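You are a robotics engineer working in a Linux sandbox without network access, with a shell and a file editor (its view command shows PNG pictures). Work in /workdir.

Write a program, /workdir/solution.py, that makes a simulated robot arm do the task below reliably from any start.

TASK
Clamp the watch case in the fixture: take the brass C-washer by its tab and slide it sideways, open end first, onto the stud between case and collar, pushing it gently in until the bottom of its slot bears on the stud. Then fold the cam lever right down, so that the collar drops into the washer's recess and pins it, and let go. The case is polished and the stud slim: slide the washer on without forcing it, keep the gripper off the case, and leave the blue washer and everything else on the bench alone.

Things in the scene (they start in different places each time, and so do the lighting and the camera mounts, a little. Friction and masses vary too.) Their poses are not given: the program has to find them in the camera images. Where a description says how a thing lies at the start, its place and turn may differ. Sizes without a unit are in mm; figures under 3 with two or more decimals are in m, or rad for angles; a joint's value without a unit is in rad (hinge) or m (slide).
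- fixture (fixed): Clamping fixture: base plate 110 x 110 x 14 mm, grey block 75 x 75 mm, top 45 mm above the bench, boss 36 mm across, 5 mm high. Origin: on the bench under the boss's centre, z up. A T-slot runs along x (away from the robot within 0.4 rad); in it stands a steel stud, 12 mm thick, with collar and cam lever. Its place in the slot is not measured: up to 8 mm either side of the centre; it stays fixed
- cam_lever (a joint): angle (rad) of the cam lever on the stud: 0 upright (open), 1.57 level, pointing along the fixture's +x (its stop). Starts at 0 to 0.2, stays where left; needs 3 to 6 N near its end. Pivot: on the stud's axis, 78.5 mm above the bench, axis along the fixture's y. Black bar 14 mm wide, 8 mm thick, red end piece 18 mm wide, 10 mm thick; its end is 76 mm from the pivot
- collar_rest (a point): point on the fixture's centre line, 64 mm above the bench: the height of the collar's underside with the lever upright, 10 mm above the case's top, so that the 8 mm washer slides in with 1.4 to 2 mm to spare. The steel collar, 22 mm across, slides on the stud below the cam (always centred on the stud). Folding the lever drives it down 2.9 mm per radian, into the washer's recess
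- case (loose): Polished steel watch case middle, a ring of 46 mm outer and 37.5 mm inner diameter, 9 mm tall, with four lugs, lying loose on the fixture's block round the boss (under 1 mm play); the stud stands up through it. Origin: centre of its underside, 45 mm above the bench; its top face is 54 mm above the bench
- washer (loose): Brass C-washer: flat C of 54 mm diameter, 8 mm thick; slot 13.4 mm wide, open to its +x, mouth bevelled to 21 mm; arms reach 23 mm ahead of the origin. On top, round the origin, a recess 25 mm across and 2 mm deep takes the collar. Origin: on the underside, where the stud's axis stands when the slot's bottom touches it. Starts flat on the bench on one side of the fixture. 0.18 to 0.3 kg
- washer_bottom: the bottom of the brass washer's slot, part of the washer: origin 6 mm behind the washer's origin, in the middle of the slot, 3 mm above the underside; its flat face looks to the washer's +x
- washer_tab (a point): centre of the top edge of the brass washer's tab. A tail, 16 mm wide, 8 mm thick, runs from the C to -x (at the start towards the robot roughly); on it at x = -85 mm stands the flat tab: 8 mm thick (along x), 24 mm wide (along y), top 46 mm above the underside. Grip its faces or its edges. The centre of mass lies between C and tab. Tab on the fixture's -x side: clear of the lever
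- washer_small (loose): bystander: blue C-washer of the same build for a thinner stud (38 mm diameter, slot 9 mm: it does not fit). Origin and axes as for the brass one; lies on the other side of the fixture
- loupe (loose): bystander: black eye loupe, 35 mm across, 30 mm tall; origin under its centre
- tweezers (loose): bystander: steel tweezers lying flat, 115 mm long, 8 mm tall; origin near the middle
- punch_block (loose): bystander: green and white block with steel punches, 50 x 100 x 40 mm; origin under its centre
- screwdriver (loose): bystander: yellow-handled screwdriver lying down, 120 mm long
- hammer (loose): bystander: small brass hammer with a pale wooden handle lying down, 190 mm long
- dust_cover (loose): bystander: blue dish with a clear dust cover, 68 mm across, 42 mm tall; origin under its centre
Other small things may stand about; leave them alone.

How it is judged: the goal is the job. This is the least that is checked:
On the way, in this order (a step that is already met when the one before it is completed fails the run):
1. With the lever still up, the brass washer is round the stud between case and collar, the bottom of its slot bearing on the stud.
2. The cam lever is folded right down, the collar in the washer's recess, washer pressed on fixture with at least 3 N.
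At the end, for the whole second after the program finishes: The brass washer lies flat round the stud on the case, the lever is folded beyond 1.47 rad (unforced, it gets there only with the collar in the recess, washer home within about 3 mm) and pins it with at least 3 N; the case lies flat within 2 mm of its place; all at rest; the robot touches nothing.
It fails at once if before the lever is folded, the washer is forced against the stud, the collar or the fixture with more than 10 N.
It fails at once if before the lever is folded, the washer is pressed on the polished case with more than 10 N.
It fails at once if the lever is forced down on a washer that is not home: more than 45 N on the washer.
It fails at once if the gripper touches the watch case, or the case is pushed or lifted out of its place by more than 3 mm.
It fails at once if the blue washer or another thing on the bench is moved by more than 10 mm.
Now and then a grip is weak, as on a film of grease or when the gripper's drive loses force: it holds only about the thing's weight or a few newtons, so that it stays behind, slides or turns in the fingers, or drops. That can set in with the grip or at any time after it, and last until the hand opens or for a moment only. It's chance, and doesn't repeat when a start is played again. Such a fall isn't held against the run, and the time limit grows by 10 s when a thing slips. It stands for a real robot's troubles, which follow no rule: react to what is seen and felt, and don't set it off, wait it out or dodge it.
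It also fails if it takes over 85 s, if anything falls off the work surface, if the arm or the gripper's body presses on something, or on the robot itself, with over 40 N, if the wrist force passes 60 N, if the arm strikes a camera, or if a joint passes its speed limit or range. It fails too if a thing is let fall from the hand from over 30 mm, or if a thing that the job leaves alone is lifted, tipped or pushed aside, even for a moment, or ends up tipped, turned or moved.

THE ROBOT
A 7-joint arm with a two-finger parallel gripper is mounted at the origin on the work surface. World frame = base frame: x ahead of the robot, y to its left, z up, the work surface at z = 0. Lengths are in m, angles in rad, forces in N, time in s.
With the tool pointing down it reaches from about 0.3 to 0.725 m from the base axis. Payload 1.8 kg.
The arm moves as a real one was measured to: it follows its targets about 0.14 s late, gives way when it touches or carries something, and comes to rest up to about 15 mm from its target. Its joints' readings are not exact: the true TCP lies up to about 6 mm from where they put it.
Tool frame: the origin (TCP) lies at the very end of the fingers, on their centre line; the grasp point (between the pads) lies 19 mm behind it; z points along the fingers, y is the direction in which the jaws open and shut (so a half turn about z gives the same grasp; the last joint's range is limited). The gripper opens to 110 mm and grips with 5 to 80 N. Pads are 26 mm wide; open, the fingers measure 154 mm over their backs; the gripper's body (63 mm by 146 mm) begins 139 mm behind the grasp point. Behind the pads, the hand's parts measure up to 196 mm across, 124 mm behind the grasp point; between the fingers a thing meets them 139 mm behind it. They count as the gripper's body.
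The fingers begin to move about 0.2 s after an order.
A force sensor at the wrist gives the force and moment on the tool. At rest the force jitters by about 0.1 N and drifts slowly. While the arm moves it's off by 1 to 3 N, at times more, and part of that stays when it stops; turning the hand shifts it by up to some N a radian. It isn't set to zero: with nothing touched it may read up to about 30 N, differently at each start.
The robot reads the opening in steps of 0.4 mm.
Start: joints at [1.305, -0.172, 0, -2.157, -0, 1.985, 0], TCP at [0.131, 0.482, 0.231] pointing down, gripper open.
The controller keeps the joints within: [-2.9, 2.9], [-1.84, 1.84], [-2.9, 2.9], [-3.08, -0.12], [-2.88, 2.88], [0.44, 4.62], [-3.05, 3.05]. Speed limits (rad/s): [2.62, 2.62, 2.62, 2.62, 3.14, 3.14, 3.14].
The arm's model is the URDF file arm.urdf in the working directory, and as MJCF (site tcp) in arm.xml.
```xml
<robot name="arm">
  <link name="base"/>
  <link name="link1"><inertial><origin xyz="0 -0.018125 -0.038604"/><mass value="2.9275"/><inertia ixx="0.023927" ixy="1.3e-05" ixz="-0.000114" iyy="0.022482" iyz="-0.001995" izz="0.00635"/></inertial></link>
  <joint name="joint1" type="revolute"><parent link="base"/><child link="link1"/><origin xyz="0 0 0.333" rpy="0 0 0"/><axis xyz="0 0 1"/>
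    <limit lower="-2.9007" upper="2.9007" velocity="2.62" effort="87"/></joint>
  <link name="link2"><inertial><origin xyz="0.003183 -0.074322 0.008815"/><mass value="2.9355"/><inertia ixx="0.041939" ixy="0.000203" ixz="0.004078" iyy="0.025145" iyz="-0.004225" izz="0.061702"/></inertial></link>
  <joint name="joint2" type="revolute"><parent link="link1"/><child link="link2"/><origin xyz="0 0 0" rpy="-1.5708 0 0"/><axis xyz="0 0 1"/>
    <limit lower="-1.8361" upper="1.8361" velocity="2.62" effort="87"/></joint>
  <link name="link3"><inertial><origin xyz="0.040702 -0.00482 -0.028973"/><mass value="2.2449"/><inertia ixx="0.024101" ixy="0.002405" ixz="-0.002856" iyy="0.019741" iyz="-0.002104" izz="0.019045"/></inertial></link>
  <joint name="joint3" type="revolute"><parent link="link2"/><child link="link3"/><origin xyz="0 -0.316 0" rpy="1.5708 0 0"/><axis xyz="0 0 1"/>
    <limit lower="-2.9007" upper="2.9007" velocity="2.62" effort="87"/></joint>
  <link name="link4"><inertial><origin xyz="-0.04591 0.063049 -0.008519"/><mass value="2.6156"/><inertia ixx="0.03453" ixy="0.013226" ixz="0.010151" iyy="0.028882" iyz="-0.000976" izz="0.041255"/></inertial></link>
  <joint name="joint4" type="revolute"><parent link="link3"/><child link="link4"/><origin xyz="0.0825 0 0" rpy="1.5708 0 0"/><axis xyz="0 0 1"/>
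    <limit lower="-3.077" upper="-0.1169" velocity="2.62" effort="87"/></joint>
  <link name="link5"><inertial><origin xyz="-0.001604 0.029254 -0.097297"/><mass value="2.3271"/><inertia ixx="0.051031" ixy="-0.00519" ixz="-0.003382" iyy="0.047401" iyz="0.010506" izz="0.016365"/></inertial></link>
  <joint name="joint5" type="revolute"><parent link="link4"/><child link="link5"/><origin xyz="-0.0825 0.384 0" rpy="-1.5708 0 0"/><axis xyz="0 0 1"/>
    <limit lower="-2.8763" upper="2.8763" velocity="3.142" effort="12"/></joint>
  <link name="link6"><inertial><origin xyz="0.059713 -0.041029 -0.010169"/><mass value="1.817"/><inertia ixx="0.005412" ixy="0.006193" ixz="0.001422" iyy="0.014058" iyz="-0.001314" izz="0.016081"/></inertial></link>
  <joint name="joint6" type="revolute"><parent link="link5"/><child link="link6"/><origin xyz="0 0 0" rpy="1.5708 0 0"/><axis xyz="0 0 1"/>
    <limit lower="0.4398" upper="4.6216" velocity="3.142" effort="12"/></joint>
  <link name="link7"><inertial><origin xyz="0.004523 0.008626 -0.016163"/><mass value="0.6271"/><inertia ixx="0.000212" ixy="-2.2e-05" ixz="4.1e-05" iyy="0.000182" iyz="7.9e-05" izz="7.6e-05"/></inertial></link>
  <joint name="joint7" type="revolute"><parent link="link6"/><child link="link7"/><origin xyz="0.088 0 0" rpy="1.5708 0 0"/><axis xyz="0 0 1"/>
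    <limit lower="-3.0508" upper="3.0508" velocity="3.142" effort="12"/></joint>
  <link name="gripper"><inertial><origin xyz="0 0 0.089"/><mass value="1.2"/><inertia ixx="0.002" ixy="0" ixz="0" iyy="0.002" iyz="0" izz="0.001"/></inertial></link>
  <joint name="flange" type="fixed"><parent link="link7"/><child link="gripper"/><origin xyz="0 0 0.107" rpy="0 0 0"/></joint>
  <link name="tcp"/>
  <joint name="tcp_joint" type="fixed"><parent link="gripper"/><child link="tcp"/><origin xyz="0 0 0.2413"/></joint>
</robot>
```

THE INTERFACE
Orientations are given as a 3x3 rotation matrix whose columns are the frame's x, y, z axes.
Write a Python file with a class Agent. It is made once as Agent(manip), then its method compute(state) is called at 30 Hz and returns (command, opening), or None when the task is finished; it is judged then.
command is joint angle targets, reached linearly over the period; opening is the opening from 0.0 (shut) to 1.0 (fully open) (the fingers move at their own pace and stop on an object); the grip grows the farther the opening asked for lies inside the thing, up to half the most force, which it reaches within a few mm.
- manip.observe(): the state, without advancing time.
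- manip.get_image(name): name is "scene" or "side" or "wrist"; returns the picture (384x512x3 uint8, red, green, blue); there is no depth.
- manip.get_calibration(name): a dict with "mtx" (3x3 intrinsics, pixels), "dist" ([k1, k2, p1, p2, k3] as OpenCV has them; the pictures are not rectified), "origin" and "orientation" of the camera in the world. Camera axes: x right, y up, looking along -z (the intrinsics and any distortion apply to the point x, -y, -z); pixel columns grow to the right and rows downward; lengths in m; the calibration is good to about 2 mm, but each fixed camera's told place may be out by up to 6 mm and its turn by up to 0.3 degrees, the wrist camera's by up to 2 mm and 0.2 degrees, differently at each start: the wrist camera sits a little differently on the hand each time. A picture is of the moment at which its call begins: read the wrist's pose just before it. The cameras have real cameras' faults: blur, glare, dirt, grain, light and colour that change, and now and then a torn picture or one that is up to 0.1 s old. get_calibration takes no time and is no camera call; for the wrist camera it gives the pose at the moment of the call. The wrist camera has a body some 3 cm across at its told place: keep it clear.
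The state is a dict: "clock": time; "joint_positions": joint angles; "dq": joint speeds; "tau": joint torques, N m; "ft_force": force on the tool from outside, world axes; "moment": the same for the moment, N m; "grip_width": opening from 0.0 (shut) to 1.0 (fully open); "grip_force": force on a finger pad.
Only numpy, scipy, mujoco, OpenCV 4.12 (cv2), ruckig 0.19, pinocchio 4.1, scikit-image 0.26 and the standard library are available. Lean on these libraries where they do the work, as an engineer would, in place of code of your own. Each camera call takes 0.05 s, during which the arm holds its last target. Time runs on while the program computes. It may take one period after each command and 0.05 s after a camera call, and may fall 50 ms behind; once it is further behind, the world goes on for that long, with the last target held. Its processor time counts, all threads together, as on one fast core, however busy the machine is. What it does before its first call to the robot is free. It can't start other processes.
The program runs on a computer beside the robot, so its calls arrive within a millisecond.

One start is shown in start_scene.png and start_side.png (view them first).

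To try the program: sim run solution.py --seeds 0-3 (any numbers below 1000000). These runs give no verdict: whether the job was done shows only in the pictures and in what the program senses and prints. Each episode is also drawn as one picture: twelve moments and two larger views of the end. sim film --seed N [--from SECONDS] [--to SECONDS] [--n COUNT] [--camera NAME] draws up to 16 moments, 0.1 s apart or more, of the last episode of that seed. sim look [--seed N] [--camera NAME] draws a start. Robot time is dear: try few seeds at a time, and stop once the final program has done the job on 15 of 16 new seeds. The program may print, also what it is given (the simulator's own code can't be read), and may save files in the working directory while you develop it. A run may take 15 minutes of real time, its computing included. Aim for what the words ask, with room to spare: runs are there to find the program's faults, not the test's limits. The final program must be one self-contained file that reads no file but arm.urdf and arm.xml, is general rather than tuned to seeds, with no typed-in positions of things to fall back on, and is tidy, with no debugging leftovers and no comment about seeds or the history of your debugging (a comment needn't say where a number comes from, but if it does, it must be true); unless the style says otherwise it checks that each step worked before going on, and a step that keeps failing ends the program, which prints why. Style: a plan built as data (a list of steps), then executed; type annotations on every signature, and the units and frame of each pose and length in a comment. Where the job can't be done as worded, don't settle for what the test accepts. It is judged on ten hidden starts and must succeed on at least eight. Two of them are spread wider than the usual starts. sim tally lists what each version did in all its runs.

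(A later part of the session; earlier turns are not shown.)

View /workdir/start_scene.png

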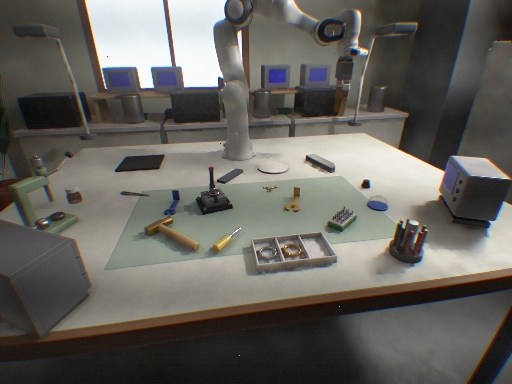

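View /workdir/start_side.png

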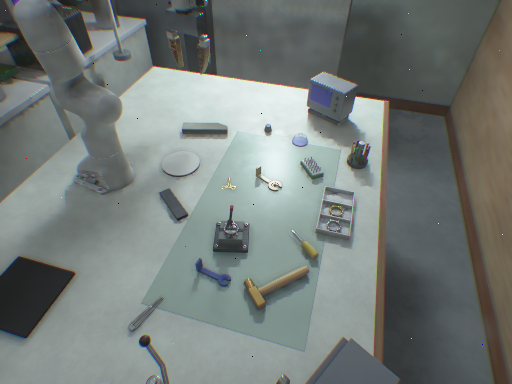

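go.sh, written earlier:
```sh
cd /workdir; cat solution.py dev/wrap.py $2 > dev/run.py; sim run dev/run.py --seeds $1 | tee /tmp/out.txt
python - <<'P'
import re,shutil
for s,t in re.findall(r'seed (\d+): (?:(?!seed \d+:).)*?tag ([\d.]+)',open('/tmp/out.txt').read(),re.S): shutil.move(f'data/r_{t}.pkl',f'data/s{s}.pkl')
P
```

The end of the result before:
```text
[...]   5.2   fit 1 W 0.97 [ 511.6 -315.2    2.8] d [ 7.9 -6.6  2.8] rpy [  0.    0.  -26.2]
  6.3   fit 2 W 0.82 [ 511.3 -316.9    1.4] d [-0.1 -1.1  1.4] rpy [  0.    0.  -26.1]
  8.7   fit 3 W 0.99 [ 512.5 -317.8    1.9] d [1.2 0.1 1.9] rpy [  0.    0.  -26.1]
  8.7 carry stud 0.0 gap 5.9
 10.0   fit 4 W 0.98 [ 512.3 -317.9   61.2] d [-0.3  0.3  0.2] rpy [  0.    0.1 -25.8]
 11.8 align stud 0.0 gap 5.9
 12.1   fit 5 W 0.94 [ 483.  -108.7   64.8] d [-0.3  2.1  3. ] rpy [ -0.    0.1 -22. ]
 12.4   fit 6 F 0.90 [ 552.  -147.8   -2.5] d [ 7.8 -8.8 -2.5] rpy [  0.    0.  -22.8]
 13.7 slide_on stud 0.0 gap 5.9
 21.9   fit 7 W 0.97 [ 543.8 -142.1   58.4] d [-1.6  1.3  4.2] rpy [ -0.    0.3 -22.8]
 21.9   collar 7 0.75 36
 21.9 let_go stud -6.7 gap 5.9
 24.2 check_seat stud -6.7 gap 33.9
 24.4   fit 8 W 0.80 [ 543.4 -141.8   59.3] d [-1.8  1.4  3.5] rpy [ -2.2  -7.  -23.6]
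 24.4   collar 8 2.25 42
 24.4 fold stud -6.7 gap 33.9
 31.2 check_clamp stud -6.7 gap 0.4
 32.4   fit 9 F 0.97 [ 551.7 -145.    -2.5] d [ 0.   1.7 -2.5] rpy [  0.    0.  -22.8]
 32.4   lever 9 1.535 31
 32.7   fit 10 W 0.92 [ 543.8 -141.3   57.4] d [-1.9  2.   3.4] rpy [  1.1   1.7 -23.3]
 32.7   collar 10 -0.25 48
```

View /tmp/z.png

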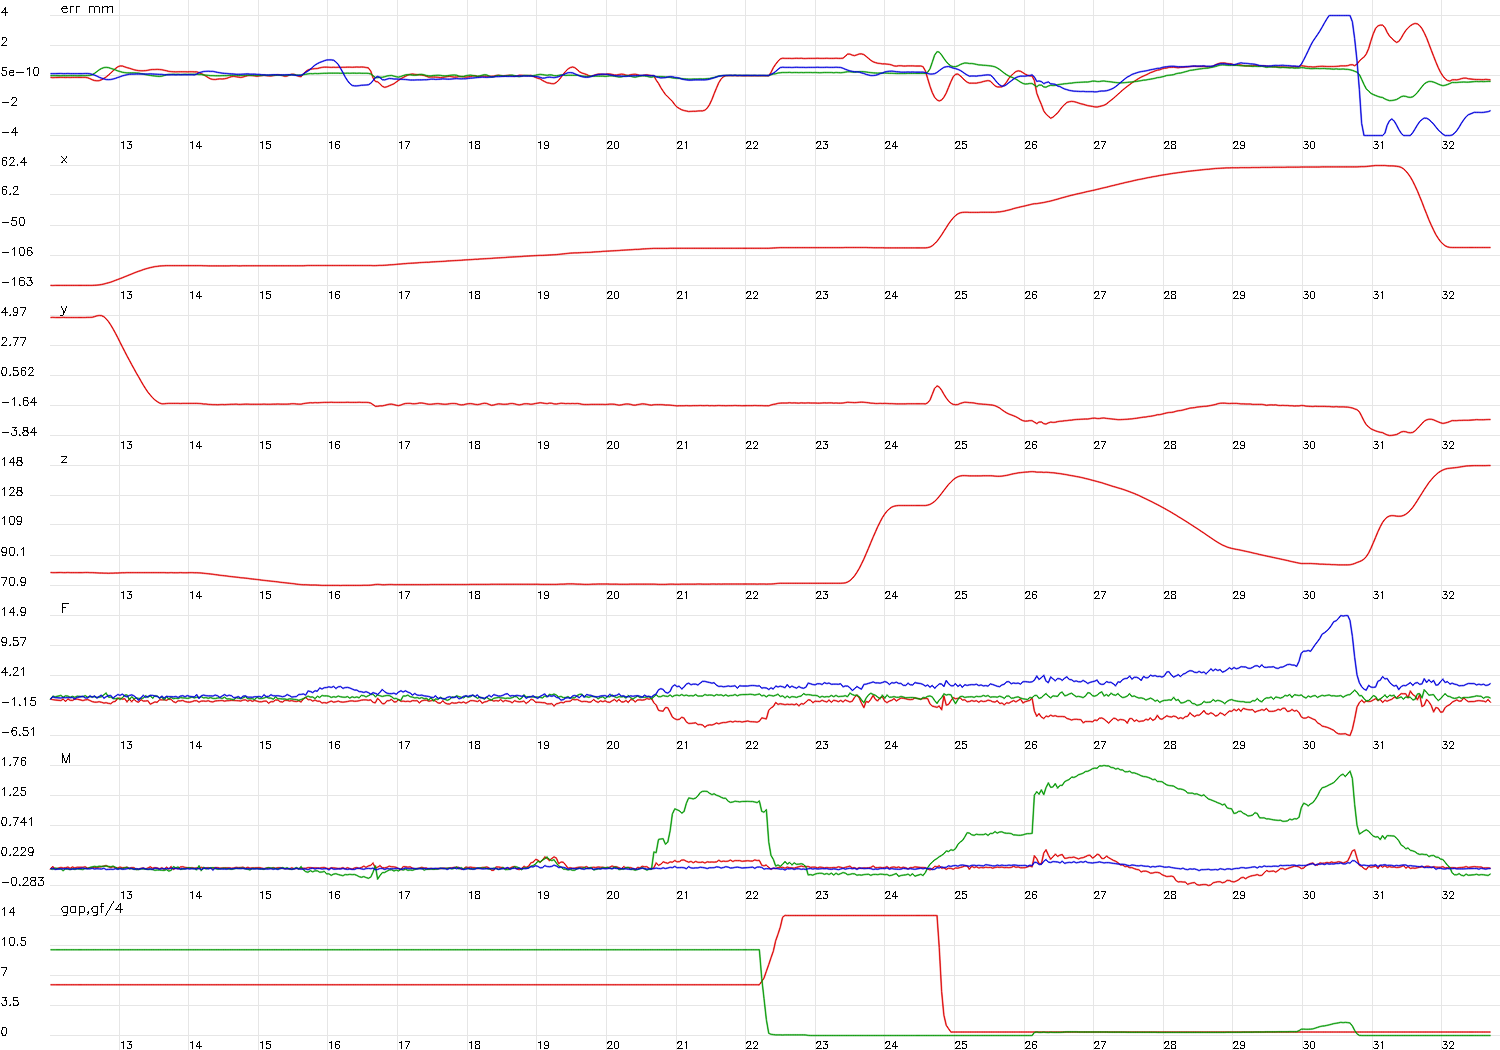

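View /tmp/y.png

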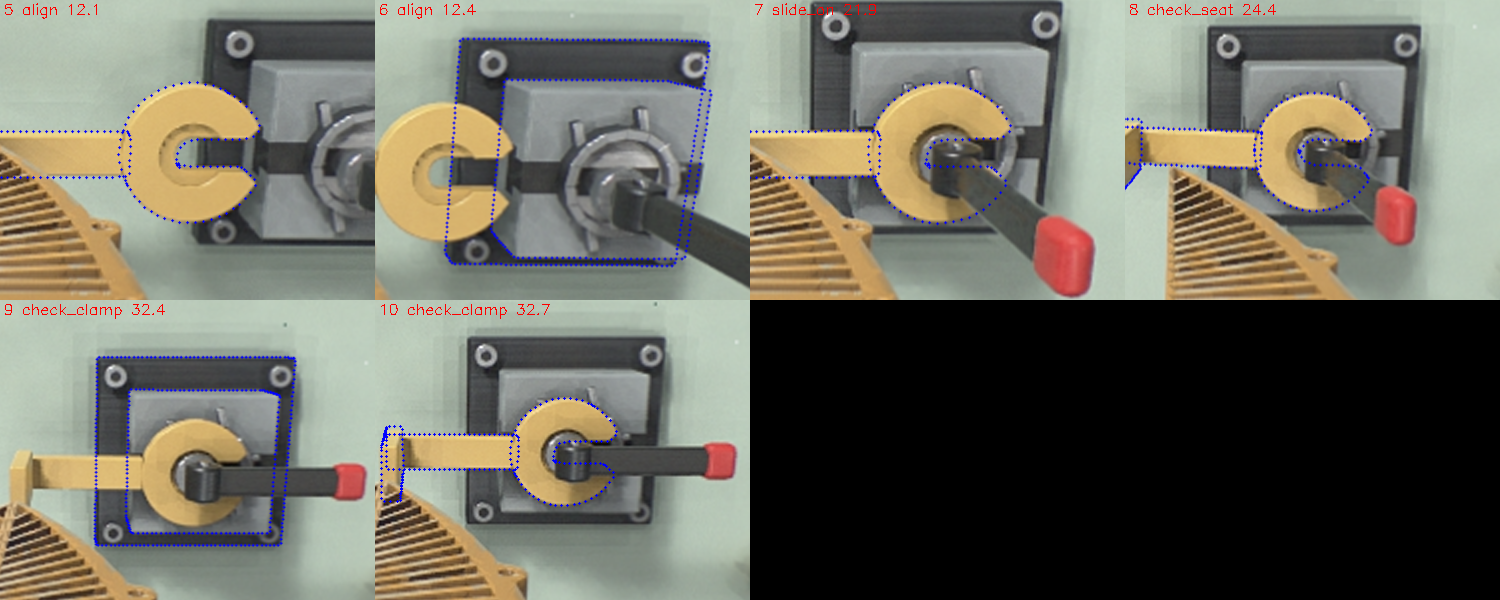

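```bash
cd /workdir; cat > dev/sum.py <<'E'
import sys,pickle,numpy as np
for sd in sys.argv[1:]:
    L=pickle.load(open(f'data/s{sd}.pkl','rb')); print('==',sd, 'minsupport',min(f[4] for f in L['fits'] if L['pics'][f[0]]['step'] not in('survey','recover')).__round__(2))
    print('   ',' | '.join(s.strip() for t,s in L['ev'] if any(k in s for k in('collar','lever','FAIL','let_go'))))
E
bash dev/go.sh 1-8 | grep -v -e drawn -e printed -e tag; python dev/sum.py 1 2 3 4 5 6 7 8
```

```text
seed 1: ran (15.02 s, 0.57 s of it while the program computed)
  peaks (forces smoothed over 0.04 s; joint_speed as a share of its limit): {'wrist_N': 3.23, 'joint_speed': 0.53}
    align the fixture is not where it should be
seed 2: ran (35.12 s, 0.57 s of it while the program computed)
  peaks (forces smoothed over 0.04 s; joint_speed as a share of its limit): {'wrist_N': 13.56, 'joint_speed': 0.58}
seed 3: ran (12.61 s, 0.56 s of it while the program computed)
  peaks (forces smoothed over 0.04 s; joint_speed as a share of its limit): {'wrist_N': 2.4, 'joint_speed': 0.59}
    carry the washer is not where it should be
seed 4: ran (35.74 s, 0.56 s of it while the program computed)
  peaks (forces smoothed over 0.04 s; joint_speed as a share of its limit): {'wrist_N': 13.71, 'joint_speed': 0.43}
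seed 5: ran (34.33 s, 0.41 s of it while the program computed)
  peaks (forces smoothed over 0.04 s; joint_speed as a share of its limit): {'wrist_N': 14.11, 'joint_speed': 0.56}
seed 6: ran (37.05 s, 0.57 s of it while the program computed)
  peaks (forces smoothed over 0.04 s; joint_speed as a share of its limit): {'wrist_N': 14.22, 'joint_speed': 0.61}
seed 7: ran (35.16 s, 0.74 s of it while the program computed)
  peaks (forces smoothed over 0.04 s; joint_speed as a share of its limit): {'wrist_N': 14.27, 'joint_speed': 0.43}
seed 8: ran (35.65 s, 0.63 s of it while the program computed)
  peaks (forces smoothed over 0.04 s; joint_speed as a share of its limit): {'wrist_N': 14.25, 'joint_speed': 0.58}
8 run
== 1 minsupport 0.28
    FAIL the fixture is not where it should be
== 2 minsupport 0.79
    collar 7 0.25 28 | let_go stud -1.9 gap 5.9 | collar 8 1.50 27 | lever 9 1.550 27 | collar 10 -0.50 35
== 3 minsupport 0.02
    FAIL the washer is not where it should be
== 4 minsupport 0.75
    collar 7 0.75 40 | let_go stud 4.6 gap 5.9 | collar 8 1.50 44 | lever 9 1.565 29 | collar 10 -0.25 44
== 5 minsupport 0.76
    collar 7 1.50 37 | let_go stud 1.4 gap 5.9 | collar 8 2.00 40 | lever 9 1.550 30 | collar 10 -0.25 43
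== 6 minsupport 0.74
    collar 7 0.50 33 | let_go stud 2.3 gap 5.9 | collar 8 1.25 40 | lever 9 1.520 31 | collar 10 -0.75 42
== 7 minsupport 0.76
    collar 7 0.75 34 | let_go stud -3.7 gap 5.9 | collar 8 2.25 39 | lever 9 1.535 32 | collar 10 -0.25 45
== 8 minsupport 0.8
    collar 7 0.25 34 | let_go stud 6.4 gap 5.9 | collar 8 1.00 40 | lever 9 1.520 29 | collar 10 -0.50 40
```

```bash
cd /workdir; python dev/show.py 1; cp /tmp/y.png /tmp/y1.png; python dev/show.py 3 6 20
```

View /tmp/y1.png

View /tmp/y.png

View /tmp/z.png

```text
  0.0 survey stud 0.0 gap 110.0
  2.8   fit 0 F 0.88 [488.  117.4  -1. ] d [ 2.  -0.4 -1. ] rpy [ 0.   0.  20.5]
  2.8   fit 0 W 0.88 [647.1 289.9  -7.9] d [ 3.6  3.9 -7.9] rpy [ 0.   0.  16.7]
  2.8 grasp stud 0.0 gap 33.9
  5.2   fit 1 W 0.97 [644.  277.3   0.9] d [-4.6 -7.8  0.9] rpy [ 0.   0.  16.2]
  6.3   fit 2 W 0.86 [645.  275.7   0.9] d [ 0.4 -1.7  0.9] rpy [ 0.   0.  16.1]
  8.7   fit 3 W 0.86 [645.5 275.    0.2] d [ 0.  -0.6  0.2] rpy [ 0.   0.  16.4]
  8.7 carry stud 0.0 gap 5.9
 10.0   fit 4 W 0.86 [645.1 274.9  60.4] d [ 0.   0.  -0.2] rpy [ 0.   0.1 16.9]
 12.4 align stud 0.0 gap 5.9
 12.7   fit 5 W 0.83 [420.7  93.8  65.8] d [-0.4  0.5  3.9] rpy [ 0.1  0.1 21. ]
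 13.0   fit 6 F 0.30 [491.1 121.4 -13.8] d [  4.2   2.6 -13.8] rpy [ 0.  0. 19.]
 13.3   fit 7 F 0.31 [491.5 121.3 -14.7] d [  4.6   2.4 -14.7] rpy [ 0.   0.  18.8]
 13.7   fit 8 F 0.28 [492.  121.2 -15.5] d [  5.1   2.2 -15.5] rpy [ 0.   0.  18.5]
 13.7   FAIL the fixture is not where it should be
  0.0 survey stud 0.0 gap 110.0
  2.8   fit 0 F 0.97 [531.5  56.   -3.3] d [ 0.5  2.  -3.3] rpy [0.  0.  3.4]
  2.8   fit 0 W 0.98 [ 554.8 -333.1   -1.1] d [-0.4 -3.  -1.1] rpy [0.  0.  2.6]
  2.8 grasp stud 0.0 gap 33.9
  5.9   fit 1 W 0.97 [ 560.4 -340.6    3.6] d [ 5.1 -8.2  3.6] rpy [0.  0.  2.2]
  7.0   fit 2 W 0.85 [ 559.9 -341.6    2.5] d [-1.1 -0.4  2.5] rpy [0.  0.  2.3]
  9.3   fit 3 W 1.00 [ 561.  -341.7    3.4] d [0.5 0.5 3.4] rpy [0.  0.  2.3]
  9.3 carry stud 0.0 gap 7.5
 10.6   fit 4 W 0.04 [ 569.9 -342.9   61.5] d [ 8.  -0.7 -0. ] rpy [0.  0.  6.2]
 10.9   fit 5 W 0.04 [ 569.8 -342.4   61.6] d [ 8.  -0.1  0.1] rpy [0.  0.  6.2]
 11.3   fit 6 W 0.02 [ 568.6 -344.4   61.4] d [ 6.6 -2.1 -0.1] rpy [0.  0.  4.7]
 11.3   FAIL the washer is not where it should be
```

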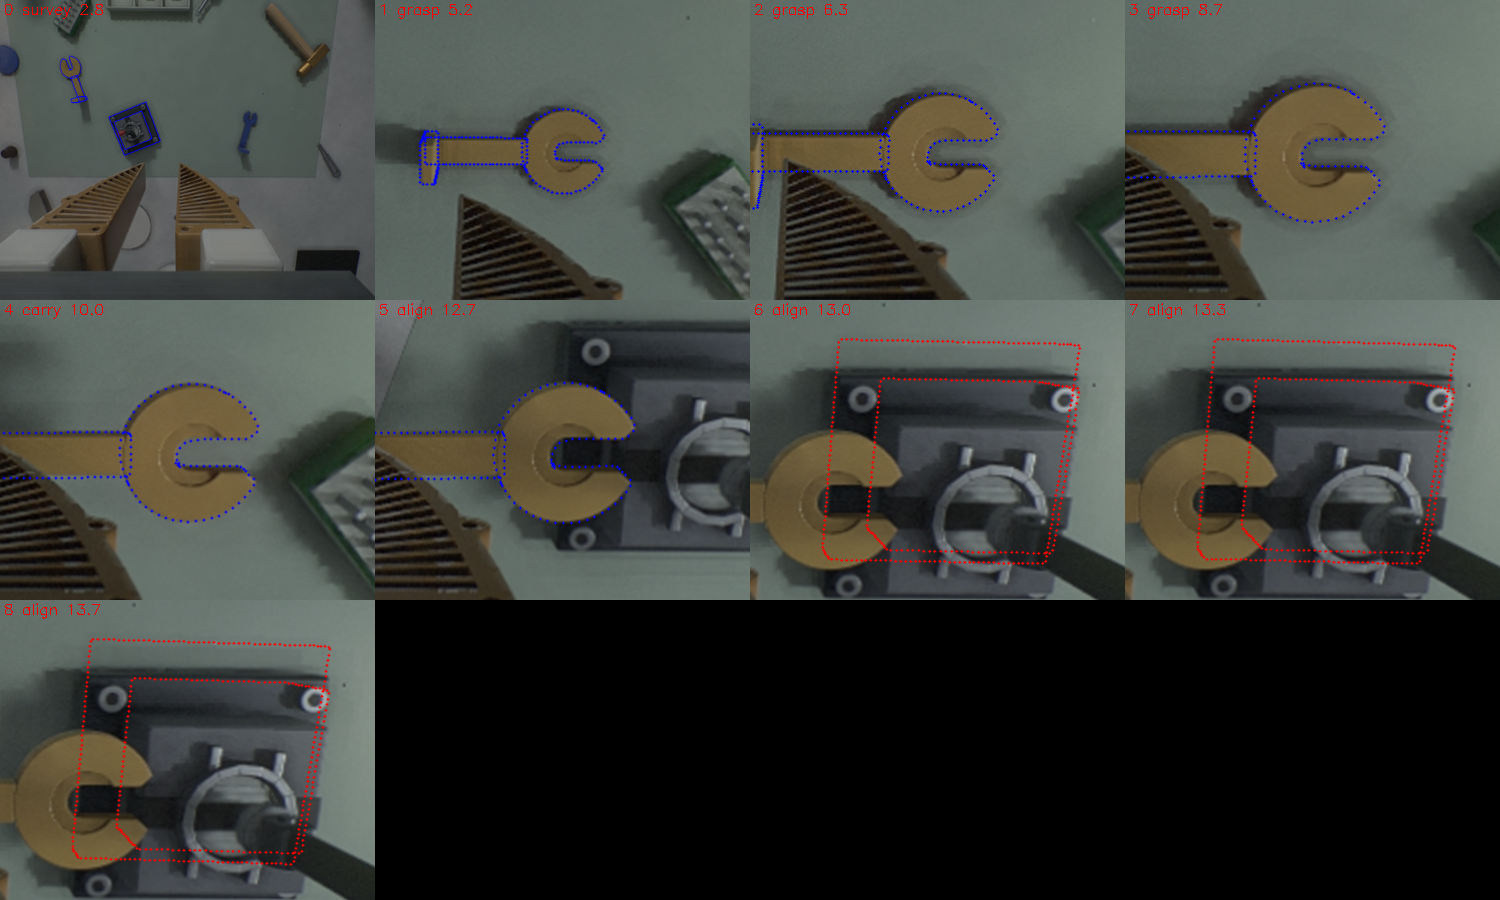

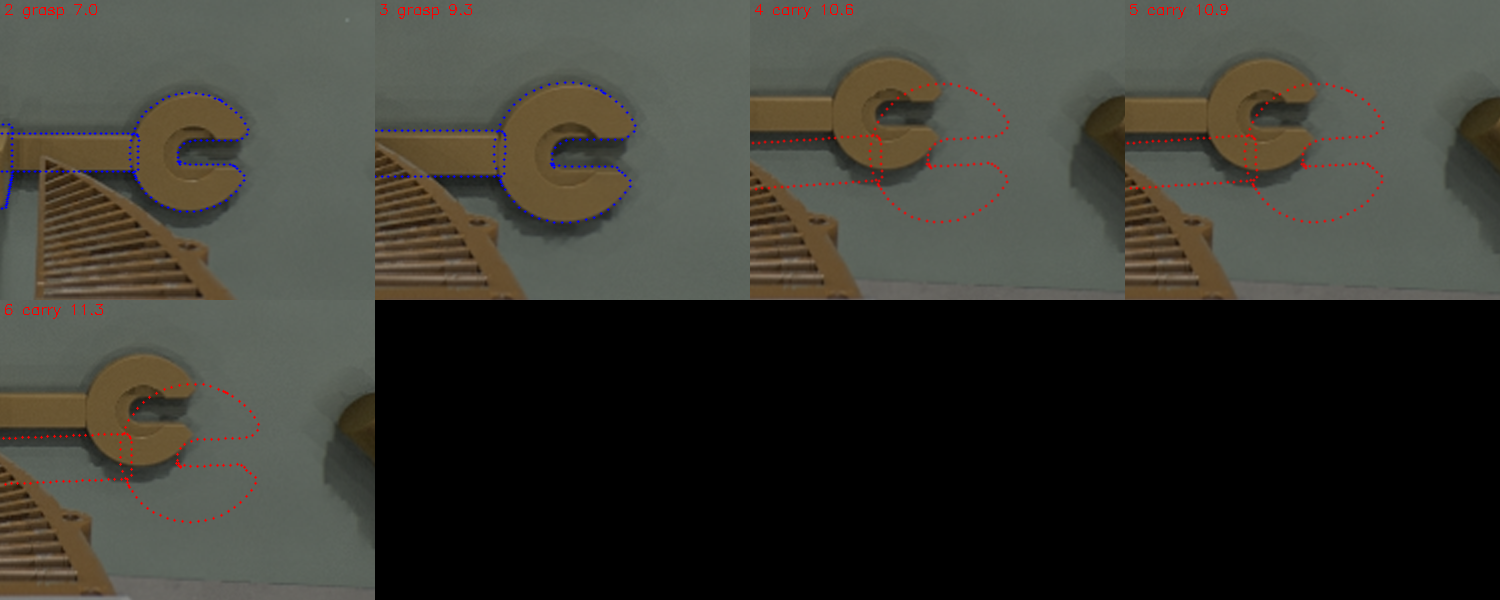

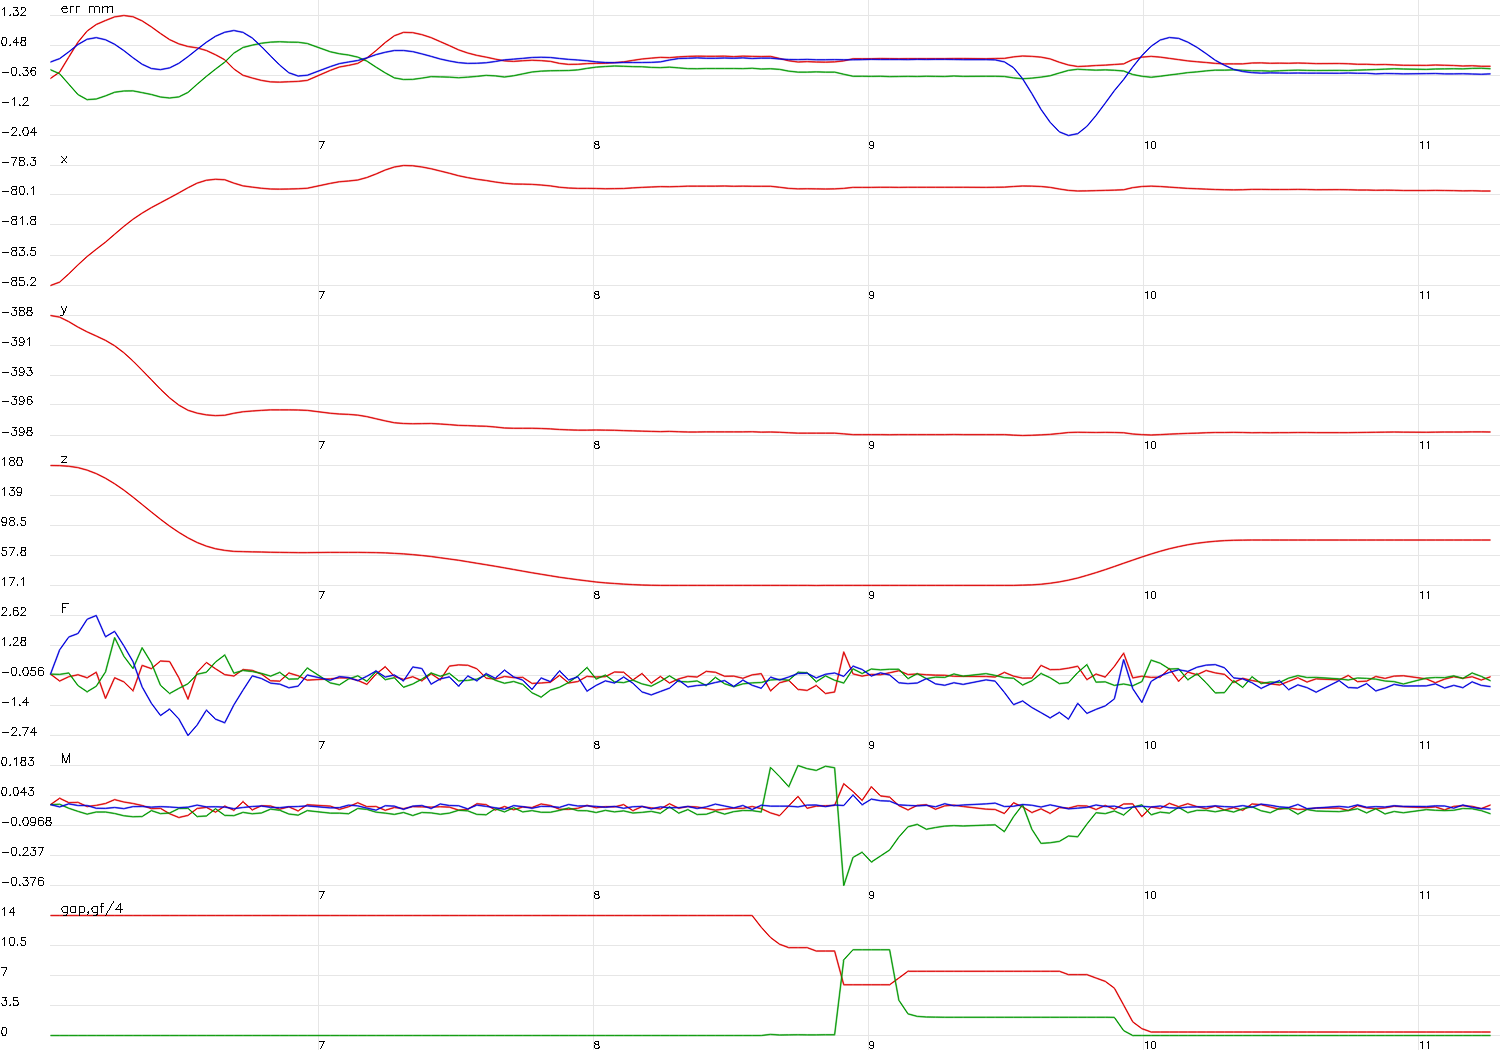

